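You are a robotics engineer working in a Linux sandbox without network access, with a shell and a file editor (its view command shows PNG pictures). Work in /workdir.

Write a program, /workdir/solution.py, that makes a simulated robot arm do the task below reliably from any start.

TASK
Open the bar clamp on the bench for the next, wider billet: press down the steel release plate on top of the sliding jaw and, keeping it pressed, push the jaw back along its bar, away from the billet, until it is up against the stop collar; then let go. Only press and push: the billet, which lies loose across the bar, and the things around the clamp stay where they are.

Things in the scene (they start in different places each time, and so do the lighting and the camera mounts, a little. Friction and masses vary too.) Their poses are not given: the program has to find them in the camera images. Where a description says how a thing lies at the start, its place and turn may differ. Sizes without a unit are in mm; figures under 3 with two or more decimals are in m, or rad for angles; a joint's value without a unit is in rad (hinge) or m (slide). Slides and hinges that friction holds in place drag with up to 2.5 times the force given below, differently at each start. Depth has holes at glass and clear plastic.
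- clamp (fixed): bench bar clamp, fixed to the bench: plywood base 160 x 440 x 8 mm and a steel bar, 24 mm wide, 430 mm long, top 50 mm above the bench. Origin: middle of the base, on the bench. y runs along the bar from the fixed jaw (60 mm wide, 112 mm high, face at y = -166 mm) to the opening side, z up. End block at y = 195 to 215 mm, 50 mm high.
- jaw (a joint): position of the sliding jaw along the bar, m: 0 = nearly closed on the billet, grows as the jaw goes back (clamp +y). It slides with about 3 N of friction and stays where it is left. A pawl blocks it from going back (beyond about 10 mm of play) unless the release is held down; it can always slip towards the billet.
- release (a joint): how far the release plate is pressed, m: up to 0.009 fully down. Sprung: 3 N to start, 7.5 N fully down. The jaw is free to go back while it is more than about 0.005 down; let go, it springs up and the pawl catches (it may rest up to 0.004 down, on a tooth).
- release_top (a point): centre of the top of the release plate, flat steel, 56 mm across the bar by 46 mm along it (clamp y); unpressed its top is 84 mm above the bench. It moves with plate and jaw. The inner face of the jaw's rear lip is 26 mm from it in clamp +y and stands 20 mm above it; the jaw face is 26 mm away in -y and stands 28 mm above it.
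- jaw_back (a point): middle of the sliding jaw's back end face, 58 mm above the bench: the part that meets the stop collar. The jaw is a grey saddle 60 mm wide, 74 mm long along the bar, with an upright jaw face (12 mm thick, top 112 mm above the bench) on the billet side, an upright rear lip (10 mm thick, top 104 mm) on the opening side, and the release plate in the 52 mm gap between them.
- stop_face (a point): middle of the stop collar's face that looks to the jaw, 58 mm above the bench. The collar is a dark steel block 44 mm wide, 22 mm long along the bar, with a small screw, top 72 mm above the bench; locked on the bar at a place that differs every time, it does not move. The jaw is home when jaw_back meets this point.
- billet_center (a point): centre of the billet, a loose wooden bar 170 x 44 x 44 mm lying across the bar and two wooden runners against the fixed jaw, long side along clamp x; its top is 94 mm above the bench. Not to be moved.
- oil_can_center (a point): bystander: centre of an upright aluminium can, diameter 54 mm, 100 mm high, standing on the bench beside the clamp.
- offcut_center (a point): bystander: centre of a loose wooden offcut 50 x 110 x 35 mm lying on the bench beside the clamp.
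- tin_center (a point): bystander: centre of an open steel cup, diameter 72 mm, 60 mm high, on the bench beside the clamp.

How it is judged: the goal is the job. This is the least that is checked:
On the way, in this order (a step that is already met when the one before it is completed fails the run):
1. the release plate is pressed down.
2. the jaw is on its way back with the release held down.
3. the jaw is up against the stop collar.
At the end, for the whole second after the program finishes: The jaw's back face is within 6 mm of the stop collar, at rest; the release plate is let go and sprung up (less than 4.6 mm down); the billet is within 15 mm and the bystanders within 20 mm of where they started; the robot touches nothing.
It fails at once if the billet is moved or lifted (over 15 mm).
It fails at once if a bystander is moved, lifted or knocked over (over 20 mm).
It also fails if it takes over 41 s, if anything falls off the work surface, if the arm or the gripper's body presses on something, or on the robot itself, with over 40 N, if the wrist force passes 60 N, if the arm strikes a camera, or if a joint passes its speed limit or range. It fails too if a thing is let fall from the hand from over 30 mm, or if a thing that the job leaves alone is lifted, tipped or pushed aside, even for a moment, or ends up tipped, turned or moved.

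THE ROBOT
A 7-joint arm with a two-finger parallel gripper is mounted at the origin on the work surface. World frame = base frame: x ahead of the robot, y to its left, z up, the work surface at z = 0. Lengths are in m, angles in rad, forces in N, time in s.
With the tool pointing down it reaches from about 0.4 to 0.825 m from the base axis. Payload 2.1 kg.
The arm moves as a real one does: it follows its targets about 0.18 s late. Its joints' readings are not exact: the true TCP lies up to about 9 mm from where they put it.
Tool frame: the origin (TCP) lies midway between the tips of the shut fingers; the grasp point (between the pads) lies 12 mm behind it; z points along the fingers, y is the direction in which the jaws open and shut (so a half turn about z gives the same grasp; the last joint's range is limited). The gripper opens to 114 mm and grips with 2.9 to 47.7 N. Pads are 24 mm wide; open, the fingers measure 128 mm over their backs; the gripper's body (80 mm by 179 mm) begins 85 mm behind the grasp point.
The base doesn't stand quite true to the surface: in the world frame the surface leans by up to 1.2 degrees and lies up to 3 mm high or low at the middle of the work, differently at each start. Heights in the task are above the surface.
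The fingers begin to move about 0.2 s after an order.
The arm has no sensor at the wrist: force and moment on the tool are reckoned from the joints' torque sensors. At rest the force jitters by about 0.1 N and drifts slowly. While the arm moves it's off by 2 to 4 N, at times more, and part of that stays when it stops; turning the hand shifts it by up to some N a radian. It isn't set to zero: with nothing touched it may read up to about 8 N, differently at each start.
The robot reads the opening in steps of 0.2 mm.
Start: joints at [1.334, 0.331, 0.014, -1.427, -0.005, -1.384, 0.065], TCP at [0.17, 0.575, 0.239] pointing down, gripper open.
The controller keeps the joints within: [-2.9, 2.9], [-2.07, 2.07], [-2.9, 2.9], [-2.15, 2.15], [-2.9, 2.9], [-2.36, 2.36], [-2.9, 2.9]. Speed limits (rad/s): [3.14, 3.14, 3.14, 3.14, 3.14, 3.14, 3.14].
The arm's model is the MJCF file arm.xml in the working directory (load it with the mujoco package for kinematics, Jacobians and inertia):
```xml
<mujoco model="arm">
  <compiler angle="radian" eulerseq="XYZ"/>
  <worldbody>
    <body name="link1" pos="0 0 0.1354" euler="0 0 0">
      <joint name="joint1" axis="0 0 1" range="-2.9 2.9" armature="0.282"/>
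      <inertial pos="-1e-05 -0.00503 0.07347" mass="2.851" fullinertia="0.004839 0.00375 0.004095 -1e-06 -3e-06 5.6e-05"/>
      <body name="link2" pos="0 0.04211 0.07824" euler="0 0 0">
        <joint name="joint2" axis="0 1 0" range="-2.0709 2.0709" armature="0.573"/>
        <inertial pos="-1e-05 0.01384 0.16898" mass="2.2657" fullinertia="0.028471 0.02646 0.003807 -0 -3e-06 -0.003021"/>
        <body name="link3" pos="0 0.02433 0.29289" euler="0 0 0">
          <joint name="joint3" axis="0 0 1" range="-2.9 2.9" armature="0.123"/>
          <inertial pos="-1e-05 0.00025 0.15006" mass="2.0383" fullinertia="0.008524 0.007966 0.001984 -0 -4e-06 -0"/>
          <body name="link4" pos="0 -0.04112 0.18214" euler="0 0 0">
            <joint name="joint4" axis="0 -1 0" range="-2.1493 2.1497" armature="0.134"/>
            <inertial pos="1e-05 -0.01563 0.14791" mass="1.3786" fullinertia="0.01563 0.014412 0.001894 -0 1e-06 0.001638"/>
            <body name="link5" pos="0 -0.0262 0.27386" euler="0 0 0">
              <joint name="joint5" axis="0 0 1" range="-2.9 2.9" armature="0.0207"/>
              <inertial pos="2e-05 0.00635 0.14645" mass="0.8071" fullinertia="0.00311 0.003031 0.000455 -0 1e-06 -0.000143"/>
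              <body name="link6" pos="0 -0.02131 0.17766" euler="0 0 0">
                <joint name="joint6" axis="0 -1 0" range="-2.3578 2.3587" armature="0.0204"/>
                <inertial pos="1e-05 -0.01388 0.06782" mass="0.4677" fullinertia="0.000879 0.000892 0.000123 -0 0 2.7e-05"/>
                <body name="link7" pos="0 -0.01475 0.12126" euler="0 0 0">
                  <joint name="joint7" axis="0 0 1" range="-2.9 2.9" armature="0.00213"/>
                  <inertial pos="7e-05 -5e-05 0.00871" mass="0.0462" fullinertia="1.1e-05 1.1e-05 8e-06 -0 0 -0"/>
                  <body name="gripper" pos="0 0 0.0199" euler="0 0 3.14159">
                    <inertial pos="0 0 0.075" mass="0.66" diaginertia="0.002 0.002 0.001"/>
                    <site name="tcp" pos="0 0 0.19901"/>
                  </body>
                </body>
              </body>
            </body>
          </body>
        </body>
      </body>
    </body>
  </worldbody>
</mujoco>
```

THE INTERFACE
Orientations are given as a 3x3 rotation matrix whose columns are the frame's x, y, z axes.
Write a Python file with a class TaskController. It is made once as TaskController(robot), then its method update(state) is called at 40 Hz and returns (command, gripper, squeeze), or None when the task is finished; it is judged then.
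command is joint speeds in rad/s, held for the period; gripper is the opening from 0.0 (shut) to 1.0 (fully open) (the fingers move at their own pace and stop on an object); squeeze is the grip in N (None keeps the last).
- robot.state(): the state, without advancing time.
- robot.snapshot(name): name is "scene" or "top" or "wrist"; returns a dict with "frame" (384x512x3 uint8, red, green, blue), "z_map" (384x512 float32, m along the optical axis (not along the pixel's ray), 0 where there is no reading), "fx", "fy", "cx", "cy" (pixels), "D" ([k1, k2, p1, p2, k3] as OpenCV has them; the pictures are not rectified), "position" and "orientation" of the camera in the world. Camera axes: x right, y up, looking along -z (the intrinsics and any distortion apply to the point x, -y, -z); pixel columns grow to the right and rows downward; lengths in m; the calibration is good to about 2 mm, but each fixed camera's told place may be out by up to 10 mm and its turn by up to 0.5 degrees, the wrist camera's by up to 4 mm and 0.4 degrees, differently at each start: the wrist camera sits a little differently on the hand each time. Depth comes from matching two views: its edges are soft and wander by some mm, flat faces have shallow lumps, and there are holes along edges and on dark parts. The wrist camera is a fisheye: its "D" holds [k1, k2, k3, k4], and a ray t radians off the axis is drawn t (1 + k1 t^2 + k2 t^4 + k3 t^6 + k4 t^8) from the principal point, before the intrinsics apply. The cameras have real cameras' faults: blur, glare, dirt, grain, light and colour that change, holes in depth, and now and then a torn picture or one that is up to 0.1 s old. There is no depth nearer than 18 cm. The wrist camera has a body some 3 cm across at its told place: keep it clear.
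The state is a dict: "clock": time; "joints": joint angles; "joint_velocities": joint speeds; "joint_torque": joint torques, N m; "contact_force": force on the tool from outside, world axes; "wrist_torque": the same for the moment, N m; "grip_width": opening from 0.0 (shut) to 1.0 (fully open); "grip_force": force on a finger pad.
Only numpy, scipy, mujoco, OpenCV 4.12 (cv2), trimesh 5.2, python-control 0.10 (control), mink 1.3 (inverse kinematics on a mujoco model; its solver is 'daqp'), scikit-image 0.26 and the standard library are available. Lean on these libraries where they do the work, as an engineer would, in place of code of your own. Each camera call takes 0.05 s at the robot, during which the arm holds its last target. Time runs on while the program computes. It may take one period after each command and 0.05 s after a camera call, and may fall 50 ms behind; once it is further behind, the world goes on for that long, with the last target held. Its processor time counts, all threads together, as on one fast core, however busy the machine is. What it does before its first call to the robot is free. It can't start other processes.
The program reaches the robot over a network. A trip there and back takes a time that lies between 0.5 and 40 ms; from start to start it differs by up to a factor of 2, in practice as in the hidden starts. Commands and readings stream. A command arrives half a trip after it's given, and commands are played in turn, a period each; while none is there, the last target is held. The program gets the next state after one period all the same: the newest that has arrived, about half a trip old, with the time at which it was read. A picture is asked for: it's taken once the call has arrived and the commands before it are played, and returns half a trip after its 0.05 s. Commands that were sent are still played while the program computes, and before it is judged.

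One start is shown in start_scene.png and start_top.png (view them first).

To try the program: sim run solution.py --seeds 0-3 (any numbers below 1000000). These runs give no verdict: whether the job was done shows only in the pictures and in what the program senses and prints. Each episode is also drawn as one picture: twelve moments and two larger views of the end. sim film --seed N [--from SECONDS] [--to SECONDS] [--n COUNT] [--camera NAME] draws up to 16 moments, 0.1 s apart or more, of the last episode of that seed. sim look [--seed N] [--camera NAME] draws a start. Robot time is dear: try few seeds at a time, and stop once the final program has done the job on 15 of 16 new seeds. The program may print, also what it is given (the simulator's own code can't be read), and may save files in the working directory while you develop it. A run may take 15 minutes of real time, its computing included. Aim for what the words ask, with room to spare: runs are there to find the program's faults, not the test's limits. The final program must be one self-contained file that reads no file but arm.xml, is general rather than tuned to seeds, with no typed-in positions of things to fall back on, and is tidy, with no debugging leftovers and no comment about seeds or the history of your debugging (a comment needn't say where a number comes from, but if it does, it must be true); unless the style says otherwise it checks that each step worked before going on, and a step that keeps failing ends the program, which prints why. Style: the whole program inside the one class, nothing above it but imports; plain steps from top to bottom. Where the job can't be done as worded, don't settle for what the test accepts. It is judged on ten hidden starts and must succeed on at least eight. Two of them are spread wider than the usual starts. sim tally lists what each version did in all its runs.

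View /workdir/start_scene.png

View /workdir/start_top.png

```bash
cd /workdir; ls -la; cat arm.xml | head -5; sim --help; sim run --help; sim look --help; nproc
```

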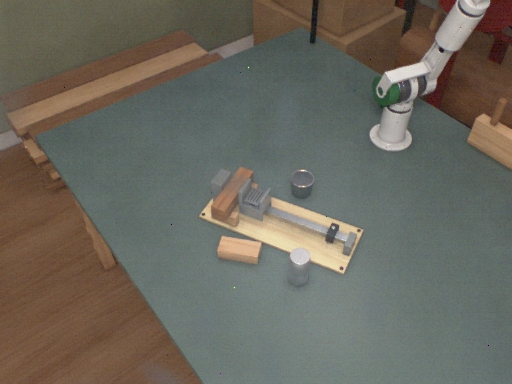

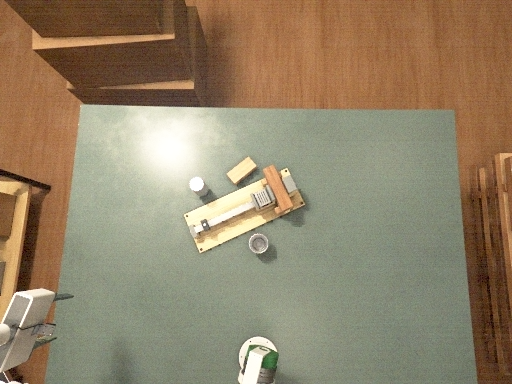

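```text
total 644
drwxr-xr-x  3 agent agent   4096 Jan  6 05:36 .
drwxr-xr-x 23 root  root    4096 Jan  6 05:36 ..
-rw-r--r--  1 agent agent   2408 Jan  1  1970 arm.xml
drwxr-xr-x  2 agent agent   4096 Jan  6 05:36 pics
-rw-r--r--  1 agent agent 283215 Jan  1  1970 start_scene.png
-rw-r--r--  1 agent agent 355909 Jan  1  1970 start_top.png
<mujoco model="arm">
  <compiler angle="radian" eulerseq="XYZ"/>
  <worldbody>
    <body name="link1" pos="0 0 0.1354" euler="0 0 0">
      <joint name="joint1" axis="0 0 1" range="-2.9 2.9" armature="0.282"/>
usage: sim [-h] {run,look,film,tally} ...

positional arguments:
  {run,look,film,tally}

options:
  -h, --help            show this help message and exit
usage: sim run [-h] [--seeds SEEDS] [--film] program

positional arguments:
  program

options:
  -h, --help     show this help message and exit
  --seeds SEEDS
  --film
usage: sim look [-h] [--seed SEED] [--camera CAMERA]

options:
  -h, --help       show this help message and exit
  --seed SEED
  --camera CAMERA
4
```

```bash
cd /workdir; mkdir -p data; cat > probe.py <<'E'
import numpy as np, pickle, time, mujoco
class TaskController:
    def __init__(s, robot):
        s.r=robot
    def update(s, st):
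        d={n:s.r.snapshot(n) for n in ("scene","top","wrist")}
        d['st']=st
        pickle.dump(d,open(f"data/p_{d['top']['position'][0]:.5f}.pkl","wb"))
        print(st)
        for n in ("scene","top","wrist"):
            print(n,{k:v for k,v in d[n].items() if k not in("frame","z_map")})
        return None
E
sim run probe.py --seeds 0-3; ls data pics
```

```text
seed 0: ran (1.47 s)
  peaks (forces smoothed over 0.04 s; joint_speed as a share of its limit): {'wrist_N': 0.2, 'joint_speed': 0.0}
  printed:
    {'clock': 0.0, 'joints': array([ 1.33402649e+00,  3.34730443e-01,  1.73044512e-02, -1.43146391e+00,
           -8.98629432e-05, -1.38037111e+00,  6.61769525e-02]), 'joint_velocities': array([-0.00131198,  0.0034821 , -0.00021372, -0.00389808,  0.00377305,
            0.00273267,  0.00099855]), 'joint_torque': array([  0.59556062, -20.46536243,  -0.5092605 ,  10.31523753,
            -0.09019601,  -0.40003085,  -0.05189662]), 'contact_force': array([ 1.28221844,  1.07216626, -1.70706524]), 'wrist_torque': array([ 0.13274069, -0.29013149, -0.08353264]), 'grip_force': 0.0, 'grip_width': 0.9996300863131936}
    scene {'fx': 493.3333333333333, 'fy': 493.3333333333333, 'cx': 255.5, 'cy': 191.5, 'D': array([0., 0., 0., 0., 0.]), 'position': array([1.08663378, 0.75308055, 1.13244428]), 'orientation': array([[-0.81347629, -0.4298265 ,  0.39179778],
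           [ 0.58132627, -0.62150685,  0.52515617],
           [ 0.01777897,  0.65496443,  0.75545053]])}
    top {'fx': 321.20000000000005, 'fy': 321.20000000000005, 'cx': 255.82, 'cy': 204.78000000000003, 'D': array([0.0427, 0.    , 0.    , 0.    , 0.    ]), 'position': array([ 0.3368861 , -0.01242297,  1.19980857]), 'orientation': array([[-0.0101323 ,  0.9809826 , -0.19383103],
           [-0.99990164, -0.01181955, -0.00755027],
           [-0.00969768,  0.19373547,  0.98100587]])}
    wrist {'fx': 335.44000000000005, 'fy': 335.20000000000005, 'cx': 255.5, 'cy': 191.5, 'D': array([-0.012,  0.   ,  0.   ,  0.   ]), 'position': array([0.18964533, 0.6556697 , 0.41210344]), 'orientation': array([[ 0.95944758,  0.26907673,  0.08401225],
           [-0.2818262 ,  0.92184305,  0.26604394],
           [-0.00585988, -0.27893207,  0.96029296]])}
seed 1: ran (1.46 s)
  peaks (forces smoothed over 0.04 s; joint_speed as a share of its limit): {'wrist_N': 0.35, 'joint_speed': 0.0}
  printed:
    {'clock': 0.0, 'joints': array([ 1.33559796,  0.33474272,  0.01744302, -1.42731779, -0.00465805,
           -1.38642248,  0.06763051]), 'joint_velocities': array([ 0.00094654,  0.00013373,  0.00295382,  0.00206211,  0.00684405,
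           -0.00152306,  0.00197458]), 'joint_torque': array([ -0.06417702, -18.90014337,  -0.70699495,  13.30991929,
            -0.59359169,   0.38436267,  -0.05468744]), 'contact_force': array([-0.22498262, -2.014788  , -0.46697283]), 'wrist_torque': array([-0.07878916,  0.01702655, -0.07327705]), 'grip_force': 0.0, 'grip_width': 0.9996300863131936}
    scene {'fx': 493.3333333333333, 'fy': 493.3333333333333, 'cx': 255.5, 'cy': 191.5, 'D': array([0., 0., 0., 0., 0.]), 'position': array([1.10854082, 0.74657166, 1.06933173]), 'orientation': array([[-0.80256127, -0.43251103,  0.41088882],
           [ 0.59627824, -0.60309725,  0.52983579],
           [ 0.0186461 ,  0.67022975,  0.74191941]])}
    top {'fx': 321.20000000000005, 'fy': 321.20000000000005, 'cx': 255.82, 'cy': 204.78000000000003, 'D': array([0.0427, 0.    , 0.    , 0.    , 0.    ]), 'position': array([0.33417878, 0.01435026, 1.21869968]), 'orientation': array([[-0.04138451,  0.98162577, -0.18627443],
           [-0.99909235, -0.04253946, -0.00220582],
           [-0.0100893 ,  0.18601407,  0.98249528]])}
    wrist {'fx': 335.44000000000005, 'fy': 335.20000000000005, 'cx': 255.5, 'cy': 191.5, 'D': array([-0.012,  0.   ,  0.   ,  0.   ]), 'position': array([0.18931929, 0.65590681, 0.41402072]), 'orientation': array([[ 0.9597765 ,  0.26915018,  0.07992028],
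           [-0.2807622 ,  0.92136643,  0.26880566],
           [-0.00128678, -0.28043195,  0.95987305]])}
seed 2: ran (1.47 s)
  peaks (forces smoothed over 0.04 s; joint_speed as a share of its limit): {'wrist_N': 0.01, 'joint_speed': 0.0}
  printed:
    {'clock': 0.0, 'joints': array([ 1.33471011,  0.33061593,  0.0173336 , -1.42729676, -0.00451662,
           -1.38030861,  0.06684667]), 'joint_velocities': array([ 4.71435734e-04, -2.63765604e-05,  1.63677705e-04, -7.00192075e-04,
           -3.48834507e-04,  5.33457090e-04, -5.38844472e-06]), 'joint_torque': array([-2.13078969e-02, -2.52602600e+01, -1.01177079e+00,  1.32618384e+01,
           -7.97115406e-01, -3.16097465e-02, -2.50612823e-03]), 'contact_force': array([-0.10831544,  0.04838387, -1.72913087]), 'wrist_torque': array([ 0.0503128 ,  0.12360915, -0.00288637]), 'grip_force': 0.0, 'grip_width': 0.9996300863131936}
    scene {'fx': 493.3333333333333, 'fy': 493.3333333333333, 'cx': 255.5, 'cy': 191.5, 'D': array([0., 0., 0., 0., 0.]), 'position': array([1.10035057, 0.75962568, 1.11527768]), 'orientation': array([[-0.8045276 , -0.45138755,  0.38598527],
           [ 0.59383808, -0.60090027,  0.53504691],
           [-0.00957487,  0.65967276,  0.75149197]])}
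    top {'fx': 321.20000000000005, 'fy': 321.20000000000005, 'cx': 255.82, 'cy': 204.78000000000003, 'D': array([0.0427, 0.    , 0.    , 0.    , 0.    ]), 'position': array([0.32464784, 0.01107095, 1.2236537 ]), 'orientation': array([[ 0.01361891,  0.97906904, -0.20307225],
           [-0.99982005,  0.01601622,  0.01016646],
           [ 0.01320611,  0.20289725,  0.97911098]])}
    wrist {'fx': 335.44000000000005, 'fy': 335.20000000000005, 'cx': 255.5, 'cy': 191.5, 'D': array([-0.012,  0.   ,  0.   ,  0.   ]), 'position': array([0.18996418, 0.65587014, 0.41737029]), 'orientation': array([[ 0.95969112,  0.27006537,  0.07783094],
           [-0.2810502 ,  0.92404513,  0.25913584],
           [-0.00193568, -0.27056477,  0.96269983]])}
seed 3: ran (1.47 s)
  peaks (forces smoothed over 0.04 s; joint_speed as a share of its limit): {'wrist_N': 0.37, 'joint_speed': 0.01}
  printed:
    {'clock': 0.0, 'joints': array([ 1.33263767e+00,  3.30631922e-01,  1.69479135e-02, -1.42739153e+00,
           -1.34336575e-04, -1.38089865e+00,  6.44279540e-02]), 'joint_velocities': array([-0.01266956,  0.00028938, -0.00103974, -0.00263311, -0.00786228,
            0.00122617,  0.00072181]), 'joint_torque': array([ 1.01246790e+00, -2.33607655e+01, -2.51430869e-01,  1.17302909e+01,
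           -1.69916480e-01, -2.14966967e-01,  1.84469007e-02]), 'contact_force': array([0.80786626, 0.65448231, 1.36013826]), 'wrist_torque': array([ 0.08926027, -0.0821413 , -0.02326957]), 'grip_force': 0.0, 'grip_width': 0.9996300863131936}
    scene {'fx': 493.3333333333333, 'fy': 493.3333333333333, 'cx': 255.5, 'cy': 191.5, 'D': array([0., 0., 0., 0., 0.]), 'position': array([1.08271905, 0.75408494, 1.11774872]), 'orientation': array([[-0.80793191, -0.45538947,  0.37398725],
           [ 0.5889458 , -0.60277725,  0.53833302],
           [-0.01972019,  0.65519464,  0.75520268]])}
    top {'fx': 321.20000000000005, 'fy': 321.20000000000005, 'cx': 255.82, 'cy': 204.78000000000003, 'D': array([0.0427, 0.    , 0.    , 0.    , 0.    ]), 'position': array([0.31727056, 0.00447656, 1.21822494]), 'orientation': array([[ 0.02338178,  0.98197063, -0.1875819 ],
           [-0.9996827 ,  0.02120703, -0.01359238],
           [-0.00936926,  0.18784019,  0.98215492]])}
    wrist {'fx': 335.44000000000005, 'fy': 335.20000000000005, 'cx': 255.5, 'cy': 191.5, 'D': array([-0.012,  0.   ,  0.   ,  0.   ]), 'position': array([0.19063387, 0.65545696, 0.41704994]), 'orientation': array([[ 0.95944164,  0.26963427,  0.08227456],
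           [-0.28183862,  0.92389148,  0.25882723],
           [-0.00622407, -0.27151777,  0.9624133 ]])}
4 run
data:
p_0.31727.pkl
p_0.32465.pkl
p_0.33418.pkl
p_0.33689.pkl

pics:
```

```bash
cd /workdir; cat > v.py <<'E'
import numpy as np, pickle, glob, cv2, mujoco
def cloud(s):
    v,u=np.mgrid[:384,:512]
    K=np.array([[s['fx'],0,s['cx']],[0,s['fy'],s['cy']],[0,0,1]])
    px=np.stack([u,v],-1).reshape(-1,1,2).astype(float)
    n=(cv2.fisheye.undistortPoints(px,K,s['D']) if len(s['D'])==4 else cv2.undistortPoints(px,K,s['D'])).reshape(384,512,2)
    z=s['z_map']
    return np.stack([n[...,0]*z,-n[...,1]*z,-z],-1)@s['orientation'].T+s['position']
if __name__=="__main__":
  rows=[]
  m=mujoco.MjModel.from_xml_path('arm.xml');D=mujoco.MjData(m)
  for f in sorted(glob.glob('data/p_*')):
    d=pickle.load(open(f,'rb'));r=[]
    D.qpos[:]=d['st']['joints'];mujoco.mj_kinematics(m,D);R=D.site_xmat[0].reshape(3,3)
    print(R.round(2),R.T@(d['wrist']['position']-D.site_xpos[0]),(R.T@d['wrist']['orientation']).round(3))
    for n in('top','scene'):
        s=d[n];P=cloud(s);h=cv2.applyColorMap(np.clip((P[...,2]+.02)/.15*255,0,255).astype('u1'),cv2.COLORMAP_TURBO);h[s['z_map']==0]=0
        r+=[cv2.resize(x[110:310,150:370],None,fx=1.92,fy=1.92,interpolation=0) for x in(s['frame'],h)]
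    r.append(d['wrist']['frame'])
    rows.append(np.hstack(r))
  cv2.imwrite('o.png',np.vstack(rows)[...,::-1])
E
python v.py; ls . pics
```

View /workdir/o.png

```text
[[ 0.28  0.96 -0.  ]
 [ 0.96 -0.28  0.  ]
 [ 0.   -0.01 -1.  ]] [ 0.0820719  -0.00182733 -0.17865874] [[ 0.001  0.962  0.274]
 [ 1.    -0.001  0.   ]
 [ 0.001  0.274 -0.962]]
[[ 0.28  0.96 -0.  ]
 [ 0.96 -0.28  0.  ]
 [ 0.   -0.   -1.  ]] [ 0.08206739 -0.00176232 -0.17871407] [[ 0.001  0.962  0.274]
 [ 1.    -0.001  0.   ]
 [ 0.001  0.274 -0.962]]
[[ 0.28  0.96 -0.  ]
 [ 0.96 -0.28 -0.01]
 [-0.01 -0.   -1.  ]] [ 0.08207091 -0.00183042 -0.17868785] [[ 0.001  0.962  0.274]
 [ 1.    -0.001  0.   ]
 [ 0.001  0.274 -0.962]]
[[ 0.28  0.96 -0.01]
 [ 0.96 -0.28 -0.  ]
 [-0.01 -0.01 -1.  ]] [ 0.0820744  -0.00182501 -0.1786161 ] [[ 0.001  0.962  0.274]
 [ 1.    -0.001  0.   ]
 [ 0.001  0.274 -0.962]]
.:
arm.xml
data
o.png
pics
probe.py
start_scene.png
start_top.png
v.py

pics:
```

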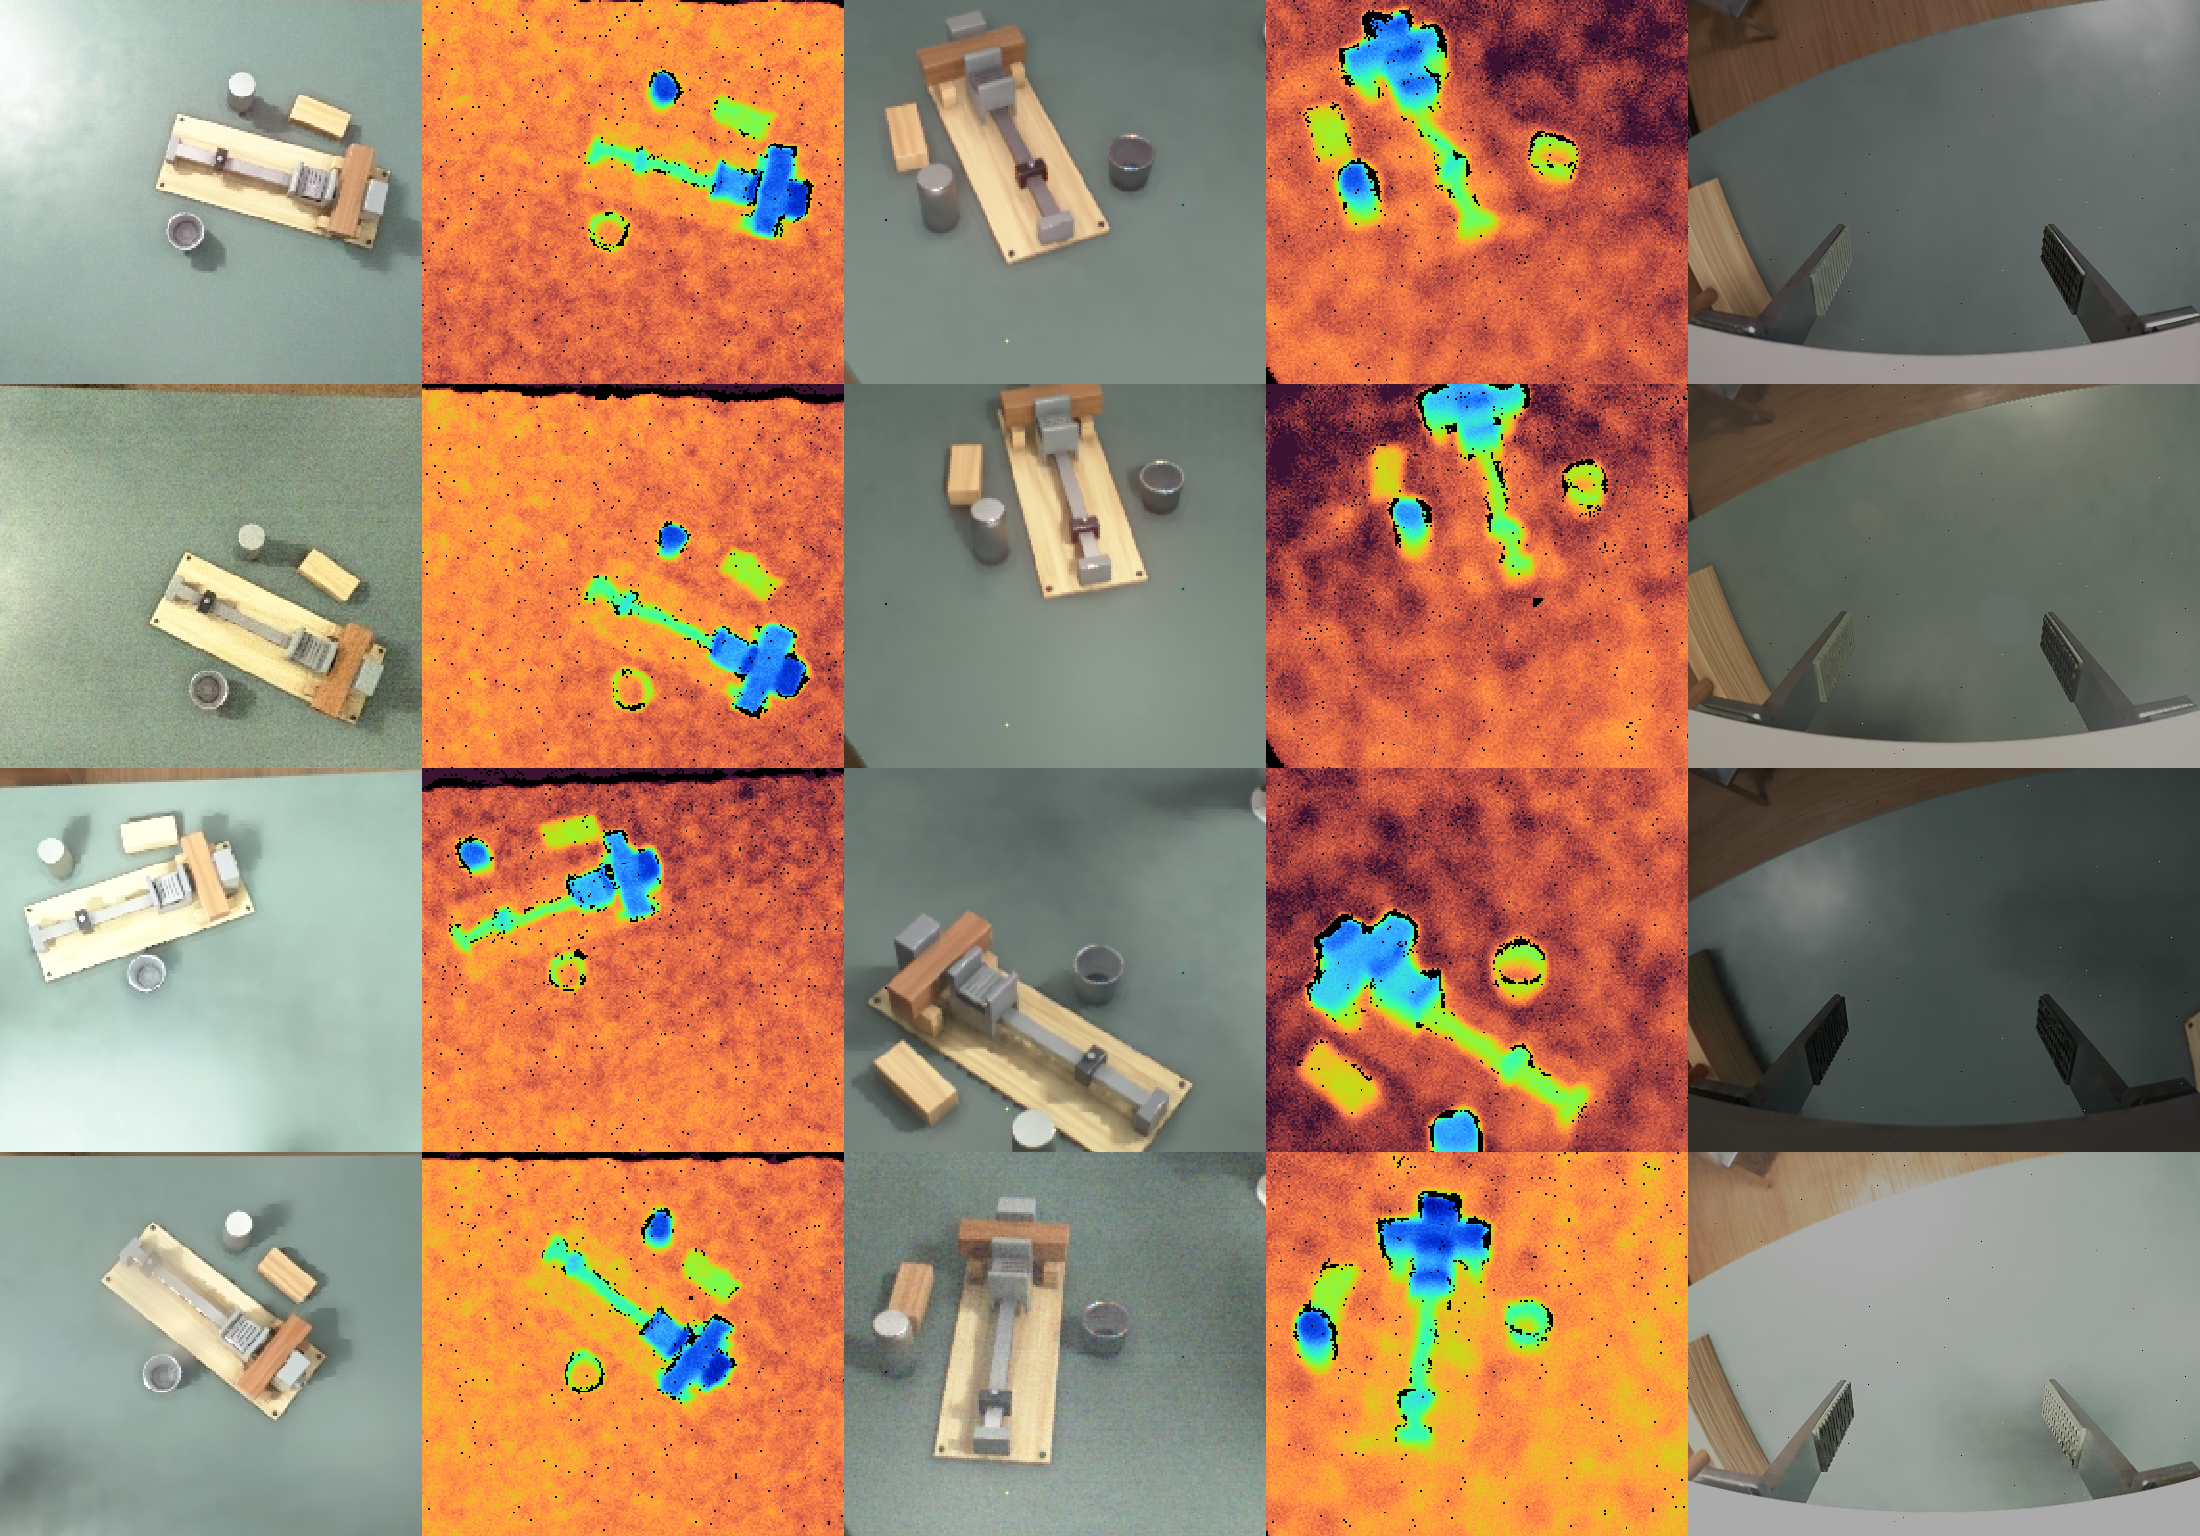

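```bash
cd /workdir; cat > base.py <<'E'
import cv2
import mujoco
import numpy as np
from scipy.optimize import least_squares
from scipy.spatial.transform import Rotation


class TaskController:
    DT = 0.025

    def __init__(self, robot):
        self.robot = robot
        self.model = mujoco.MjModel.from_xml_path("arm.xml")
        self.data = mujoco.MjData(self.model)
        self.rays = {}
        self.opening = 1.0
        self.steps = self.job()

    def update(self, state):
        self.state = state
        speeds = next(self.steps, None)
        return None if speeds is None else (speeds, self.opening, 40.0)

    def job(self):
        import pickle
        self.target = np.array(self.state["joints"])
        top=self.robot.snapshot("top")
        origin, axes = self.find_clamp(self.cloud(top))
        print(origin, axes)
        side = axes[:,0]*np.sign(axes[:,0]@origin)
        hand = np.column_stack([side, np.cross(-axes[:,2], side), -axes[:,2]])
        out=dict(top=top,origin=origin,axes=axes,w=[])
        for y,z,off,op in [(-.02,.2,-.02,1),(-.075,.15,0,1),(-.075,.15,0,0)]:
            self.opening=op
            yield from self.swing(origin+axes@[0,y,z]+side*off, hand)
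            yield from self.wait(.8)
            out['w'].append((self.robot.snapshot("wrist"),self.state))
            print(self.state['clock'],self.state['joints']-self.target,self.state['contact_force'],self.state['grip_width'])
        pickle.dump(out,open(f"data/w_{top['position'][0]:.5f}.pkl","wb"))

    def cloud(self, shot):
        rows, cols = np.nonzero(shot["z_map"] > 0)
        pixels = np.column_stack([cols, rows]).astype(float)[:, None]
        matrix = np.array([[shot["fx"], 0, shot["cx"]], [0, shot["fy"], shot["cy"]], [0, 0, 1]])
        lens = cv2.fisheye if len(shot["D"]) == 4 else cv2
        rays = lens.undistortPoints(pixels, matrix, np.asarray(shot["D"]))[:, 0]
        points = np.column_stack([rays[:, 0], -rays[:, 1], -np.ones(len(rays))]) * shot["z_map"][rows, cols, None]
        return points @ shot["orientation"].T + shot["position"]

    def fit_bench(self, points):
        points = points[::5]
        design = np.column_stack([points[:, :2], np.ones(len(points))])
        plane = np.zeros(3)
        for band in (0.04, 0.015, 0.007, 0.005):
            near = np.abs(points[:, 2] - design @ plane) < band
            plane = np.linalg.lstsq(design[near], points[near, 2], rcond=None)[0]
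        return plane

    def find_clamp(self, points):
        cell, reach = 0.006, 1.1
        points = points[(np.hypot(points[:,0],points[:,1]) < reach)]
        plane = self.fit_bench(points)
        height = points[:, 2] - points[:, :2] @ plane[:2] - plane[2]
        low = (height > -0.02) & (height < 0.13)
        size = int(2*reach/cell)+1
        grid = np.zeros((size, size), np.float32)
        col, row = ((points[low, :2] + reach) / cell).astype(int).T
        np.maximum.at(grid, (row, col), height[low])
        dy, dx = np.mgrid[-42:43, -42:43] * cell
        best = (np.inf,)
        for yaw in np.radians(np.arange(0, 360, 4)):
            x, y = dx*np.cos(yaw)+dy*np.sin(yaw), dy*np.cos(yaw)-dx*np.sin(yaw)
            shape = np.zeros(x.shape, np.float32)
            for half, y0, y1, top in [(.08,-.22,.22,.008),(.012,-.215,.215,.05),(.03,-.2,-.166,.112),(.085,-.166,-.122,.094),(.03,-.115,-.04,.094)]:
                shape[(abs(x) < half) & (y > y0) & (y < y1)] = top
            mask = (shape > 0).astype(np.float32)
            cost = cv2.matchTemplate(grid, shape, cv2.TM_SQDIFF, mask=mask) / mask.sum()
            least, _, where, _ = cv2.minMaxLoc(cost)
            best = min(best, (least, yaw, where))
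        least, yaw, where = best
        print('rms',least**.5)
        xy = (np.array(where) + 42.5) * cell - reach
        up = np.array([-plane[0], -plane[1], 1]); up /= np.linalg.norm(up)
        along = np.cross(up, [np.cos(yaw), np.sin(yaw), 0]); along /= np.linalg.norm(along)
        return np.append(xy, xy @ plane[:2] + plane[2]), np.column_stack([np.cross(along, up), along, up])

    def tool_pose(self, joints):
        self.data.qpos[:] = joints
        mujoco.mj_kinematics(self.model, self.data)
        mujoco.mj_comPos(self.model, self.data)
        return self.data.site_xpos[0].copy(), self.data.site_xmat[0].reshape(3, 3).copy()

    def solve(self, position, hand, joints):
        jacobian = np.zeros((6, 7))
        for _ in range(100):
            at, turned = self.tool_pose(joints)
            error = np.append(position - at, Rotation.from_matrix(hand @ turned.T).as_rotvec())
            if np.linalg.norm(error) < 2e-5:
                return joints
            mujoco.mj_jacSite(self.model, self.data, jacobian[:3], jacobian[3:], 0)
            step = jacobian.T @ np.linalg.solve(jacobian @ jacobian.T + 1e-4 * np.eye(6), error)
            step *= min(1, 0.2 / np.abs(step).max())
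            joints = np.clip(joints + step, *(self.model.jnt_range.T * 0.97))
        raise RuntimeError("out of reach")

    def swing(self, position, hand):
        start = self.target.copy()
        at = self.tool_pose(start)[0]
        guess = start.copy()
        guess[0] += np.arctan2(position[1], position[0]) - np.arctan2(at[1], at[0])
        end = self.solve(position, hand, guess)
        print('q',end.round(2))
        count = int((0.6 + np.abs(end - start).max() / 0.9) / self.DT)
        for s in np.linspace(0, 1, count + 1)[1:]:
            yield self.command(start + (end - start) * s**3 * (10 - 15 * s + 6 * s**2))

    def command(self, joints):
        speeds = np.clip((joints - self.target) / self.DT, -2, 2)
        self.target = self.target + speeds * self.DT
        return speeds

    def wait(self, seconds):
        for _ in range(round(seconds / self.DT)):
            yield np.zeros(7)
E
python - <<'E'
import pickle,glob,time,numpy as np
from base import *
c=TaskController(None)
for f in sorted(glob.glob('data/p_*')):
    d=pickle.load(open(f,'rb'));t=time.process_time();o,a=c.find_clamp(c.cloud(d['top']));print(o,a[:,1],a[:,2],time.process_time()-t)
E
sim run base.py --seeds 2-5
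```

```text
rms 0.020490724392475776
[ 0.559      -0.113       0.00389511] [0.27563347 0.96124813 0.00531226] [-1.82601540e-02 -2.89487538e-04  9.99833228e-01] 0.8490407740000001
rms 0.019057863322092337
[ 0.439      -0.125       0.00073763] [0.40667882 0.91341559 0.01686104] [-0.0069609  -0.01535751  0.99985784] 0.8220338530000002
rms 0.02015914658569278
[ 0.655       0.151      -0.00124483] [-0.27561785  0.96119367  0.0118968 ] [ 0.01962188 -0.00674796  0.9997847 ] 0.8099758480000001
rms 0.017262990055178118
[ 0.607      -0.017       0.00645771] [0.64276594 0.76601862 0.00821148] [ 0.00253471 -0.01284564  0.99991428] 0.807706799
seed 2: ran (8.14 s, 0.57 s of it while the program computed)
  peaks (forces smoothed over 0.04 s; joint_speed as a share of its limit): {'wrist_N': 1.05, 'joint_speed': 0.41}
  printed:
    rms 0.018565187494882264
    [ 0.439      -0.131       0.00057693] [[ 9.13543147e-01  4.06678770e-01 -7.16216598e-03]
     [-4.06741699e-01  9.13415472e-01 -1.52763162e-02]
     [ 3.29479751e-04  1.68687255e-02  9.99857659e-01]]
    q [-0.22  0.02 -0.05 -1.88  0.02 -1.23  0.15]
    3.7333 [ 3.80335351e-04 -1.72623507e-04 -2.22368952e-03  5.63696528e-05
      2.87997914e-04 -4.15003787e-03 -2.00197468e-03] [-1.71209221 -1.08257528 -1.41088667] 0.9996300863131936
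    q [-0.35  0.11 -0.05 -1.91  0.02 -1.12  0.01]
    5.3167 [ 1.78463036e-03 -2.36303325e-04 -2.54084191e-03  7.25871321e-05
      1.98039001e-04 -3.82128140e-03 -1.70590900e-03] [-2.15695927 -0.99077506 -1.53878958] 0.9996300863131936
    q [-0.35  0.11 -0.05 -1.91  0.02 -1.12  0.01]
    6.775 [ 1.80612817e-03  1.10684209e-04 -3.39890765e-03  6.11433389e-05
     -1.12634029e-04 -3.42215007e-03 -1.69428318e-03] [-2.67381716 -0.89823198 -1.10061647] 0.004262814867007222
seed 3: ran (8.08 s, 0.57 s of it while the program computed)
  peaks (forces smoothed over 0.04 s; joint_speed as a share of its limit): {'wrist_N': 1.07, 'joint_speed': 0.4}
  printed:
    rms 0.018926943305600363
    [ 0.559      -0.113       0.00394172] [[ 9.61087250e-01  2.75633487e-01 -1.83706159e-02]
     [-2.75684295e-01  9.61248204e-01 -2.43095557e-04]
     [ 1.75917163e-02  5.29812633e-03  9.99831216e-01]]
    q [-0.15  0.23 -0.02 -1.64  0.01 -1.25  0.11]
    3.675 [ 0.00195171 -0.00014645 -0.00252293  0.00024089 -0.00431409 -0.00261695
      0.00066947] [-0.06029436 -1.70665523 -0.5086632 ] 0.9996300863131936
    q [-0.27  0.31 -0.   -1.66  0.01 -1.16  0.01]
    5.2667 [ 2.01514619e-03 -9.67638603e-05 -2.39596482e-03  3.31534464e-04
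     -4.75787575e-03 -2.32961202e-03  6.22781307e-04] [ 0.84739694 -0.58636049 -0.52873369] 0.9996300863131936
    q [-0.27  0.31 -0.   -1.66  0.01 -1.16  0.01]
    6.725 [ 1.40948106e-03 -4.89886478e-05 -3.05602246e-03 -2.60806233e-06
     -4.49834623e-03 -2.91081211e-03  6.27291107e-04] [ 1.92404775 -0.84003526  1.12095936] 0.004262814867007222
seed 4: ran (7.73 s, 0.57 s of it while the program computed)
  peaks (forces smoothed over 0.04 s; joint_speed as a share of its limit): {'wrist_N': 1.06, 'joint_speed': 0.38}
  printed:
    rms 0.018268341856200163
    [ 0.523       0.007      -0.00416523] [[ 0.88283787  0.46944915  0.01465562]
     [-0.46953941  0.88290545  0.00327225]
     [-0.01140337 -0.00977026  0.99988725]]
    q [ 0.15  0.17 -0.08 -1.73  0.01 -1.26  0.55]
    3.325 [-0.00125981 -0.00020215 -0.00253949  0.00433273 -0.00430917  0.00251934
     -0.00177569] [0.32144621 4.79160458 0.48369098] 0.9996300863131936
    q [ 0.03  0.2  -0.08 -1.81  0.01 -1.14  0.43]
    4.9083 [-0.00163927 -0.00014881 -0.00266939  0.00444031 -0.00448004  0.00267454
     -0.00213419] [ 0.517282    5.13263436 -0.31649017] 0.9996300863131936
    q [ 0.03  0.2  -0.08 -1.81  0.01 -1.14  0.43]
    6.375 [-0.00160799  0.00010936 -0.00342564  0.00411553 -0.00446435  0.0027865
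     -0.00152569] [-0.06253482  5.44800804 -0.2747611 ] 0.004262814867007222
seed 5: ran (7.37 s, 0.57 s of it while the program computed)
  peaks (forces smoothed over 0.04 s; joint_speed as a share of its limit): {'wrist_N': 1.19, 'joint_speed': 0.34}
  printed:
    rms 0.0183218809653067
    [0.463      0.145      0.00100674] [[ 0.848081    0.52986527  0.00118812]
     [-0.52976611  0.84796169 -0.01757388]
     [-0.01031927  0.01427464  0.99984486]]
    q [ 0.49  0.07 -0.13 -1.83  0.03 -1.24  0.91]
    2.9583 [ 3.50563661e-04 -4.06725657e-05 -2.56658628e-03  1.85366402e-04
     -4.36523901e-03 -3.66735190e-03 -1.38725080e-03] [ 4.01027697 -3.07246102 -0.29832317] 0.9996300863131936
    q [ 0.38  0.07 -0.13 -1.96  0.03 -1.11  0.8 ]
    4.55 [ 0.00071165 -0.00022273 -0.00208826  0.00025916 -0.00432385 -0.00406493
     -0.00180836] [ 4.07692081 -4.41169131  0.63895263] 0.9996300863131936
    q [ 0.38  0.07 -0.13 -1.96  0.03 -1.11  0.8 ]
    6.0083 [-0.00046842 -0.00016905 -0.00347588 -0.00010622 -0.00453258 -0.00432885
     -0.00118247] [ 4.80831327 -3.46201128  0.37790905] 0.004262814867007222
seed 2 drawn, picture: /workdir/pics/film_8_2.png
seed 3 drawn, picture: /workdir/pics/film_8_3.png
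seed 4 drawn, picture: /workdir/pics/film_8_4.png
seed 5 drawn, picture: /workdir/pics/film_8_5.png
4 run
```

```bash
cd /workdir; cat > v2.py <<'E'
from v import *
rows=[]
for f in sorted(glob.glob('data/w_*')):
    d=pickle.load(open(f,'rb'));r=[]
    for i in (0,2):
        s=d['w'][i][0];P=(cloud(s)-d['origin'])@d['axes'];h=cv2.applyColorMap(np.clip((P[...,2]+.02)/.15*255,0,255).astype('u1'),cv2.COLORMAP_TURBO)[...,::-1].copy();h[s['z_map']==0]=0
        r+=[s['frame'],h]
    rows.append(np.hstack(r))
cv2.imwrite('o.png',np.vstack(rows)[...,::-1])
E
python v2.py; python -c "import matplotlib"
```

View /workdir/o.png

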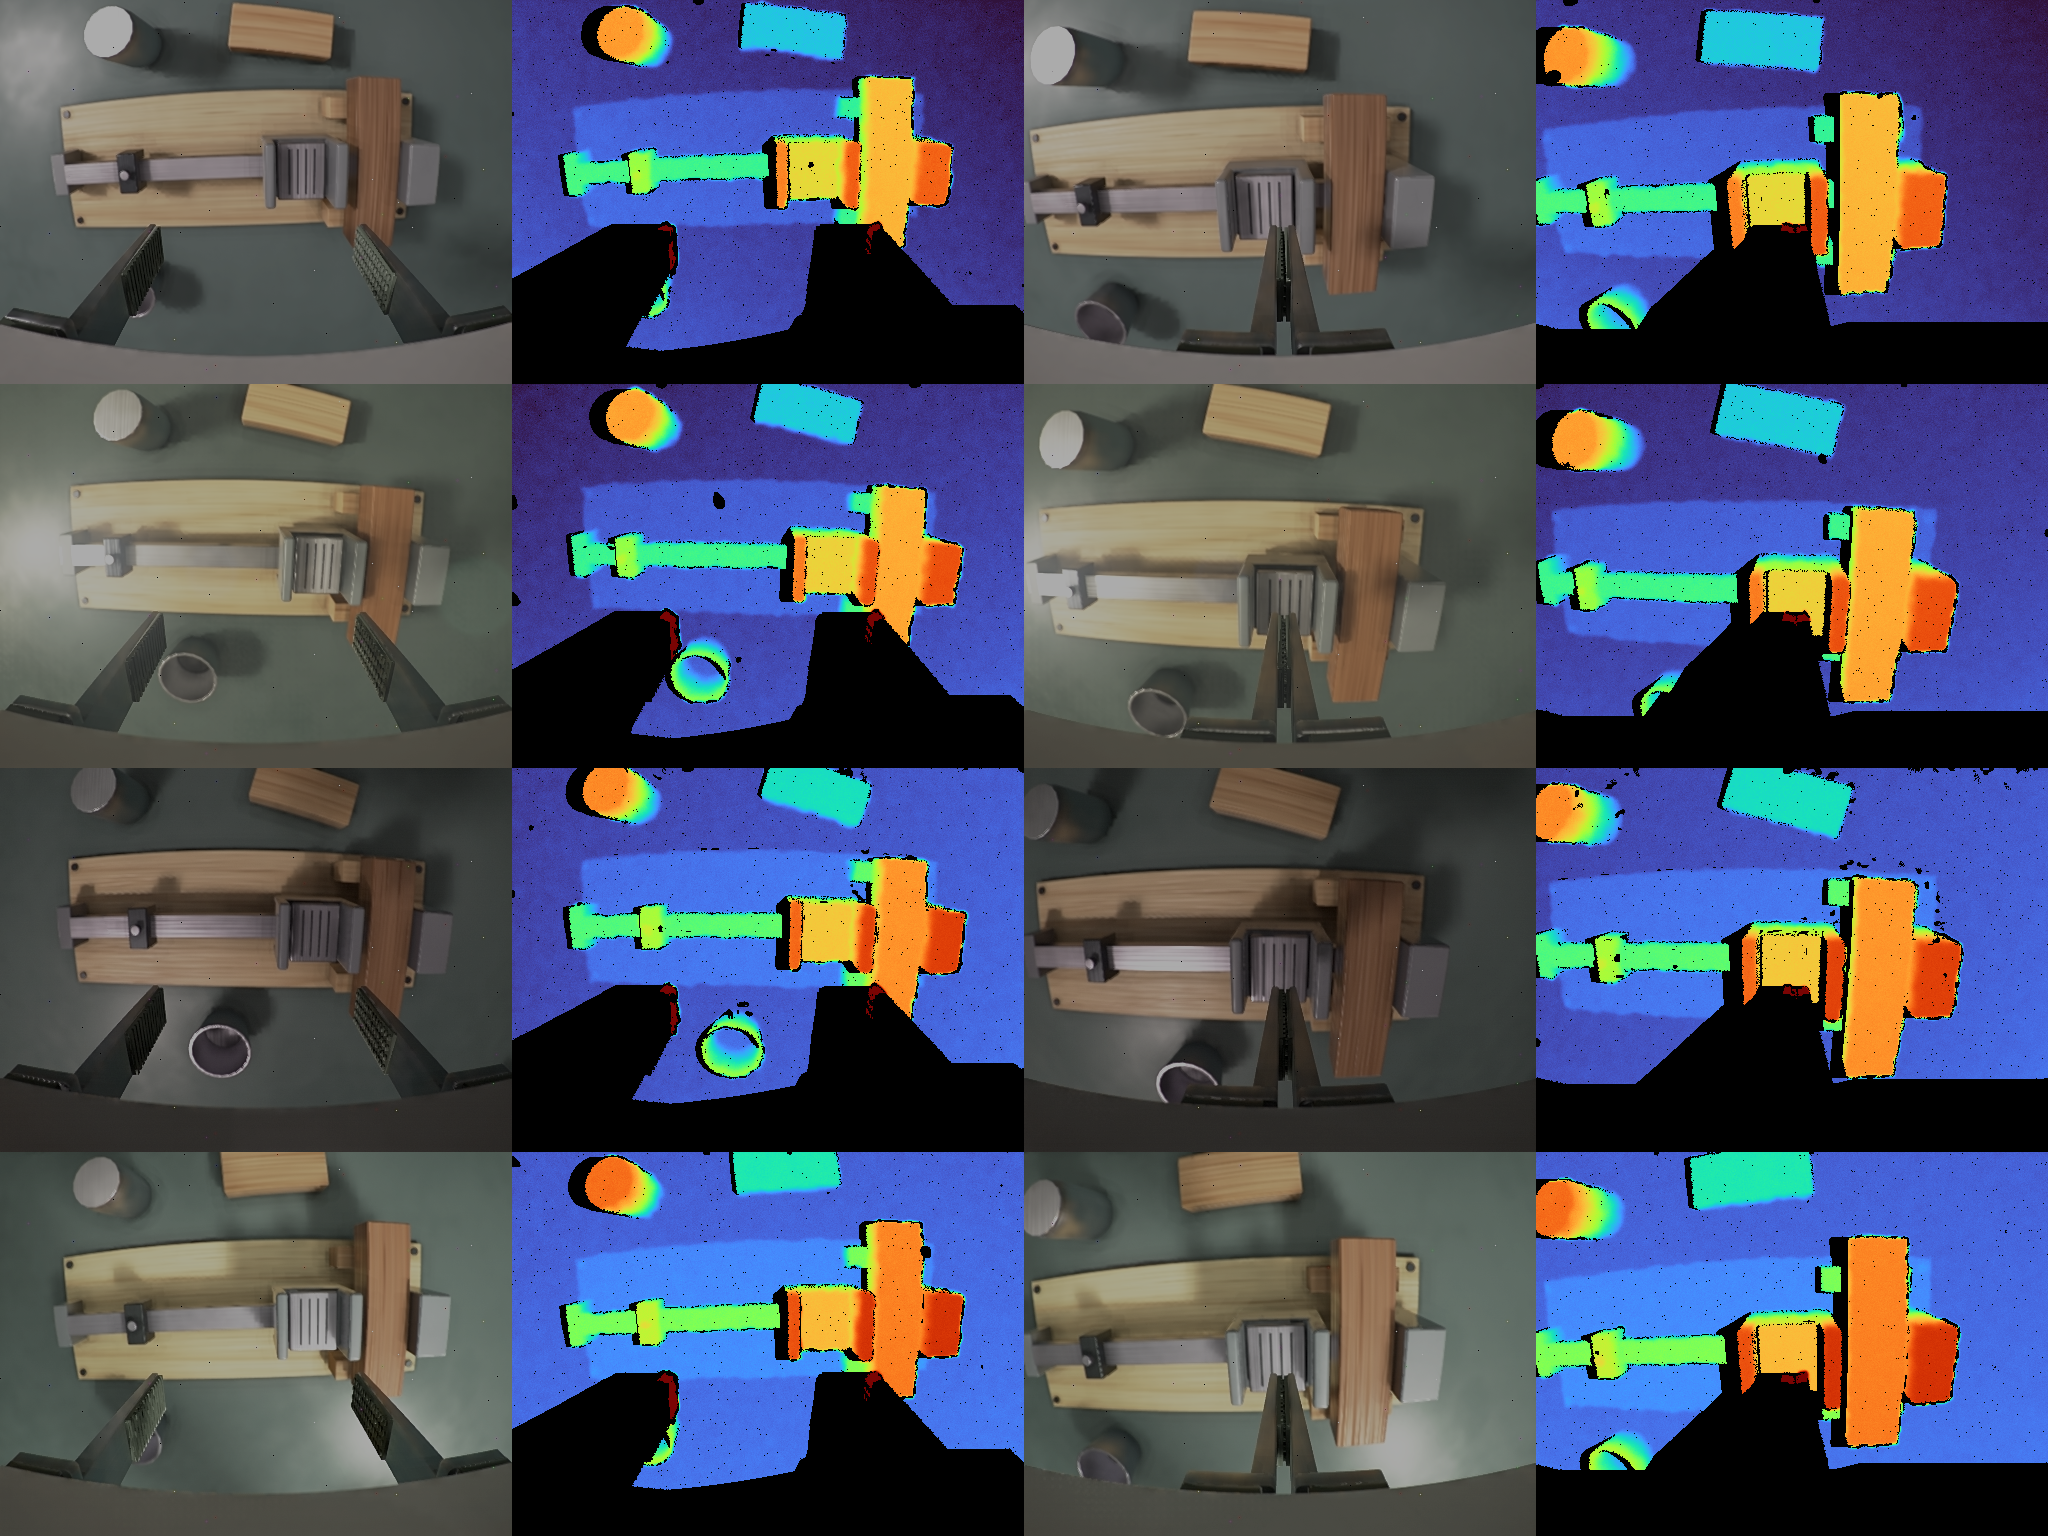

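```bash
cd /workdir; cat > v3.py <<'E'
from v import *
from base import *
import matplotlib; matplotlib.use('Agg'); import matplotlib.pyplot as plt
c=TaskController(None)
fig,ax=plt.subplots(4,2,figsize=(20,13))
for k,f in enumerate(sorted(glob.glob('data/w_*'))):
    d=pickle.load(open(f,'rb'))
    for i in (0,2):
        s=d['w'][i][0];W=c.cloud(s);P=(W-d['origin'])@d['axes']
        pl=c.fit_bench(P[abs(P[:,0])>.1]);print(pl)
        h=P[:,2]-P[:,:2]@pl[:2]-pl[2]
        m=(abs(P[:,0])<.04)&(abs(h-.05)<.004)
        ax[k,0].plot(P[m,1],P[m,0],'.',ms=1)
        x0=np.median(P[m&(P[:,1]>0),0])
        m=(abs(P[:,0]-x0)<.006)
        ax[k,1].plot(P[m,1],h[m],'.',ms=2);ax[k,1].set_xlim(-.22,.23);ax[k,1].grid(True)
        if i==2:
            p,R=c.tool_pose(d['w'][i][1]['joints']);T=(W-p)@R;T=T[np.linalg.norm(T,axis=1)<.025];print('tips',np.percentile(T,[3,50,97],axis=0).round(4).T.tolist())
plt.tight_layout();plt.savefig('o.png')
E
python v3.py
```

View /workdir/o.png

```text
[-0.01645333  0.00959898 -0.01172029]
[-0.01637443  0.01150634 -0.01098663]
tips [[0.0082, 0.0121, 0.013], [-0.0075, -0.0016, 0.0061], [-0.0106, -0.0081, 0.0065]]
[-0.01730833 -0.00638227 -0.01116488]
[-0.01722805 -0.00441284 -0.01071584]
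tips [[0.0024, 0.0082, 0.0097], [-0.0065, -0.0004, 0.007], [-0.0106, -0.0067, 0.0087]]
[-0.00876254 -0.01017354 -0.00600905]
[-0.00932048 -0.00936296 -0.00626262]
tips [[0.0084, 0.0149, 0.016], [-0.0059, 0.0001, 0.0072], [-0.0103, -0.0065, 0.0141]]
[-0.01238027 -0.00319464 -0.00142544]
[-0.01329637 -0.00139991 -0.00105974]
tips [[0.0087, 0.0127, 0.0136], [-0.0072, 0.0001, 0.0068], [-0.0108, -0.006, 0.0094]]
```

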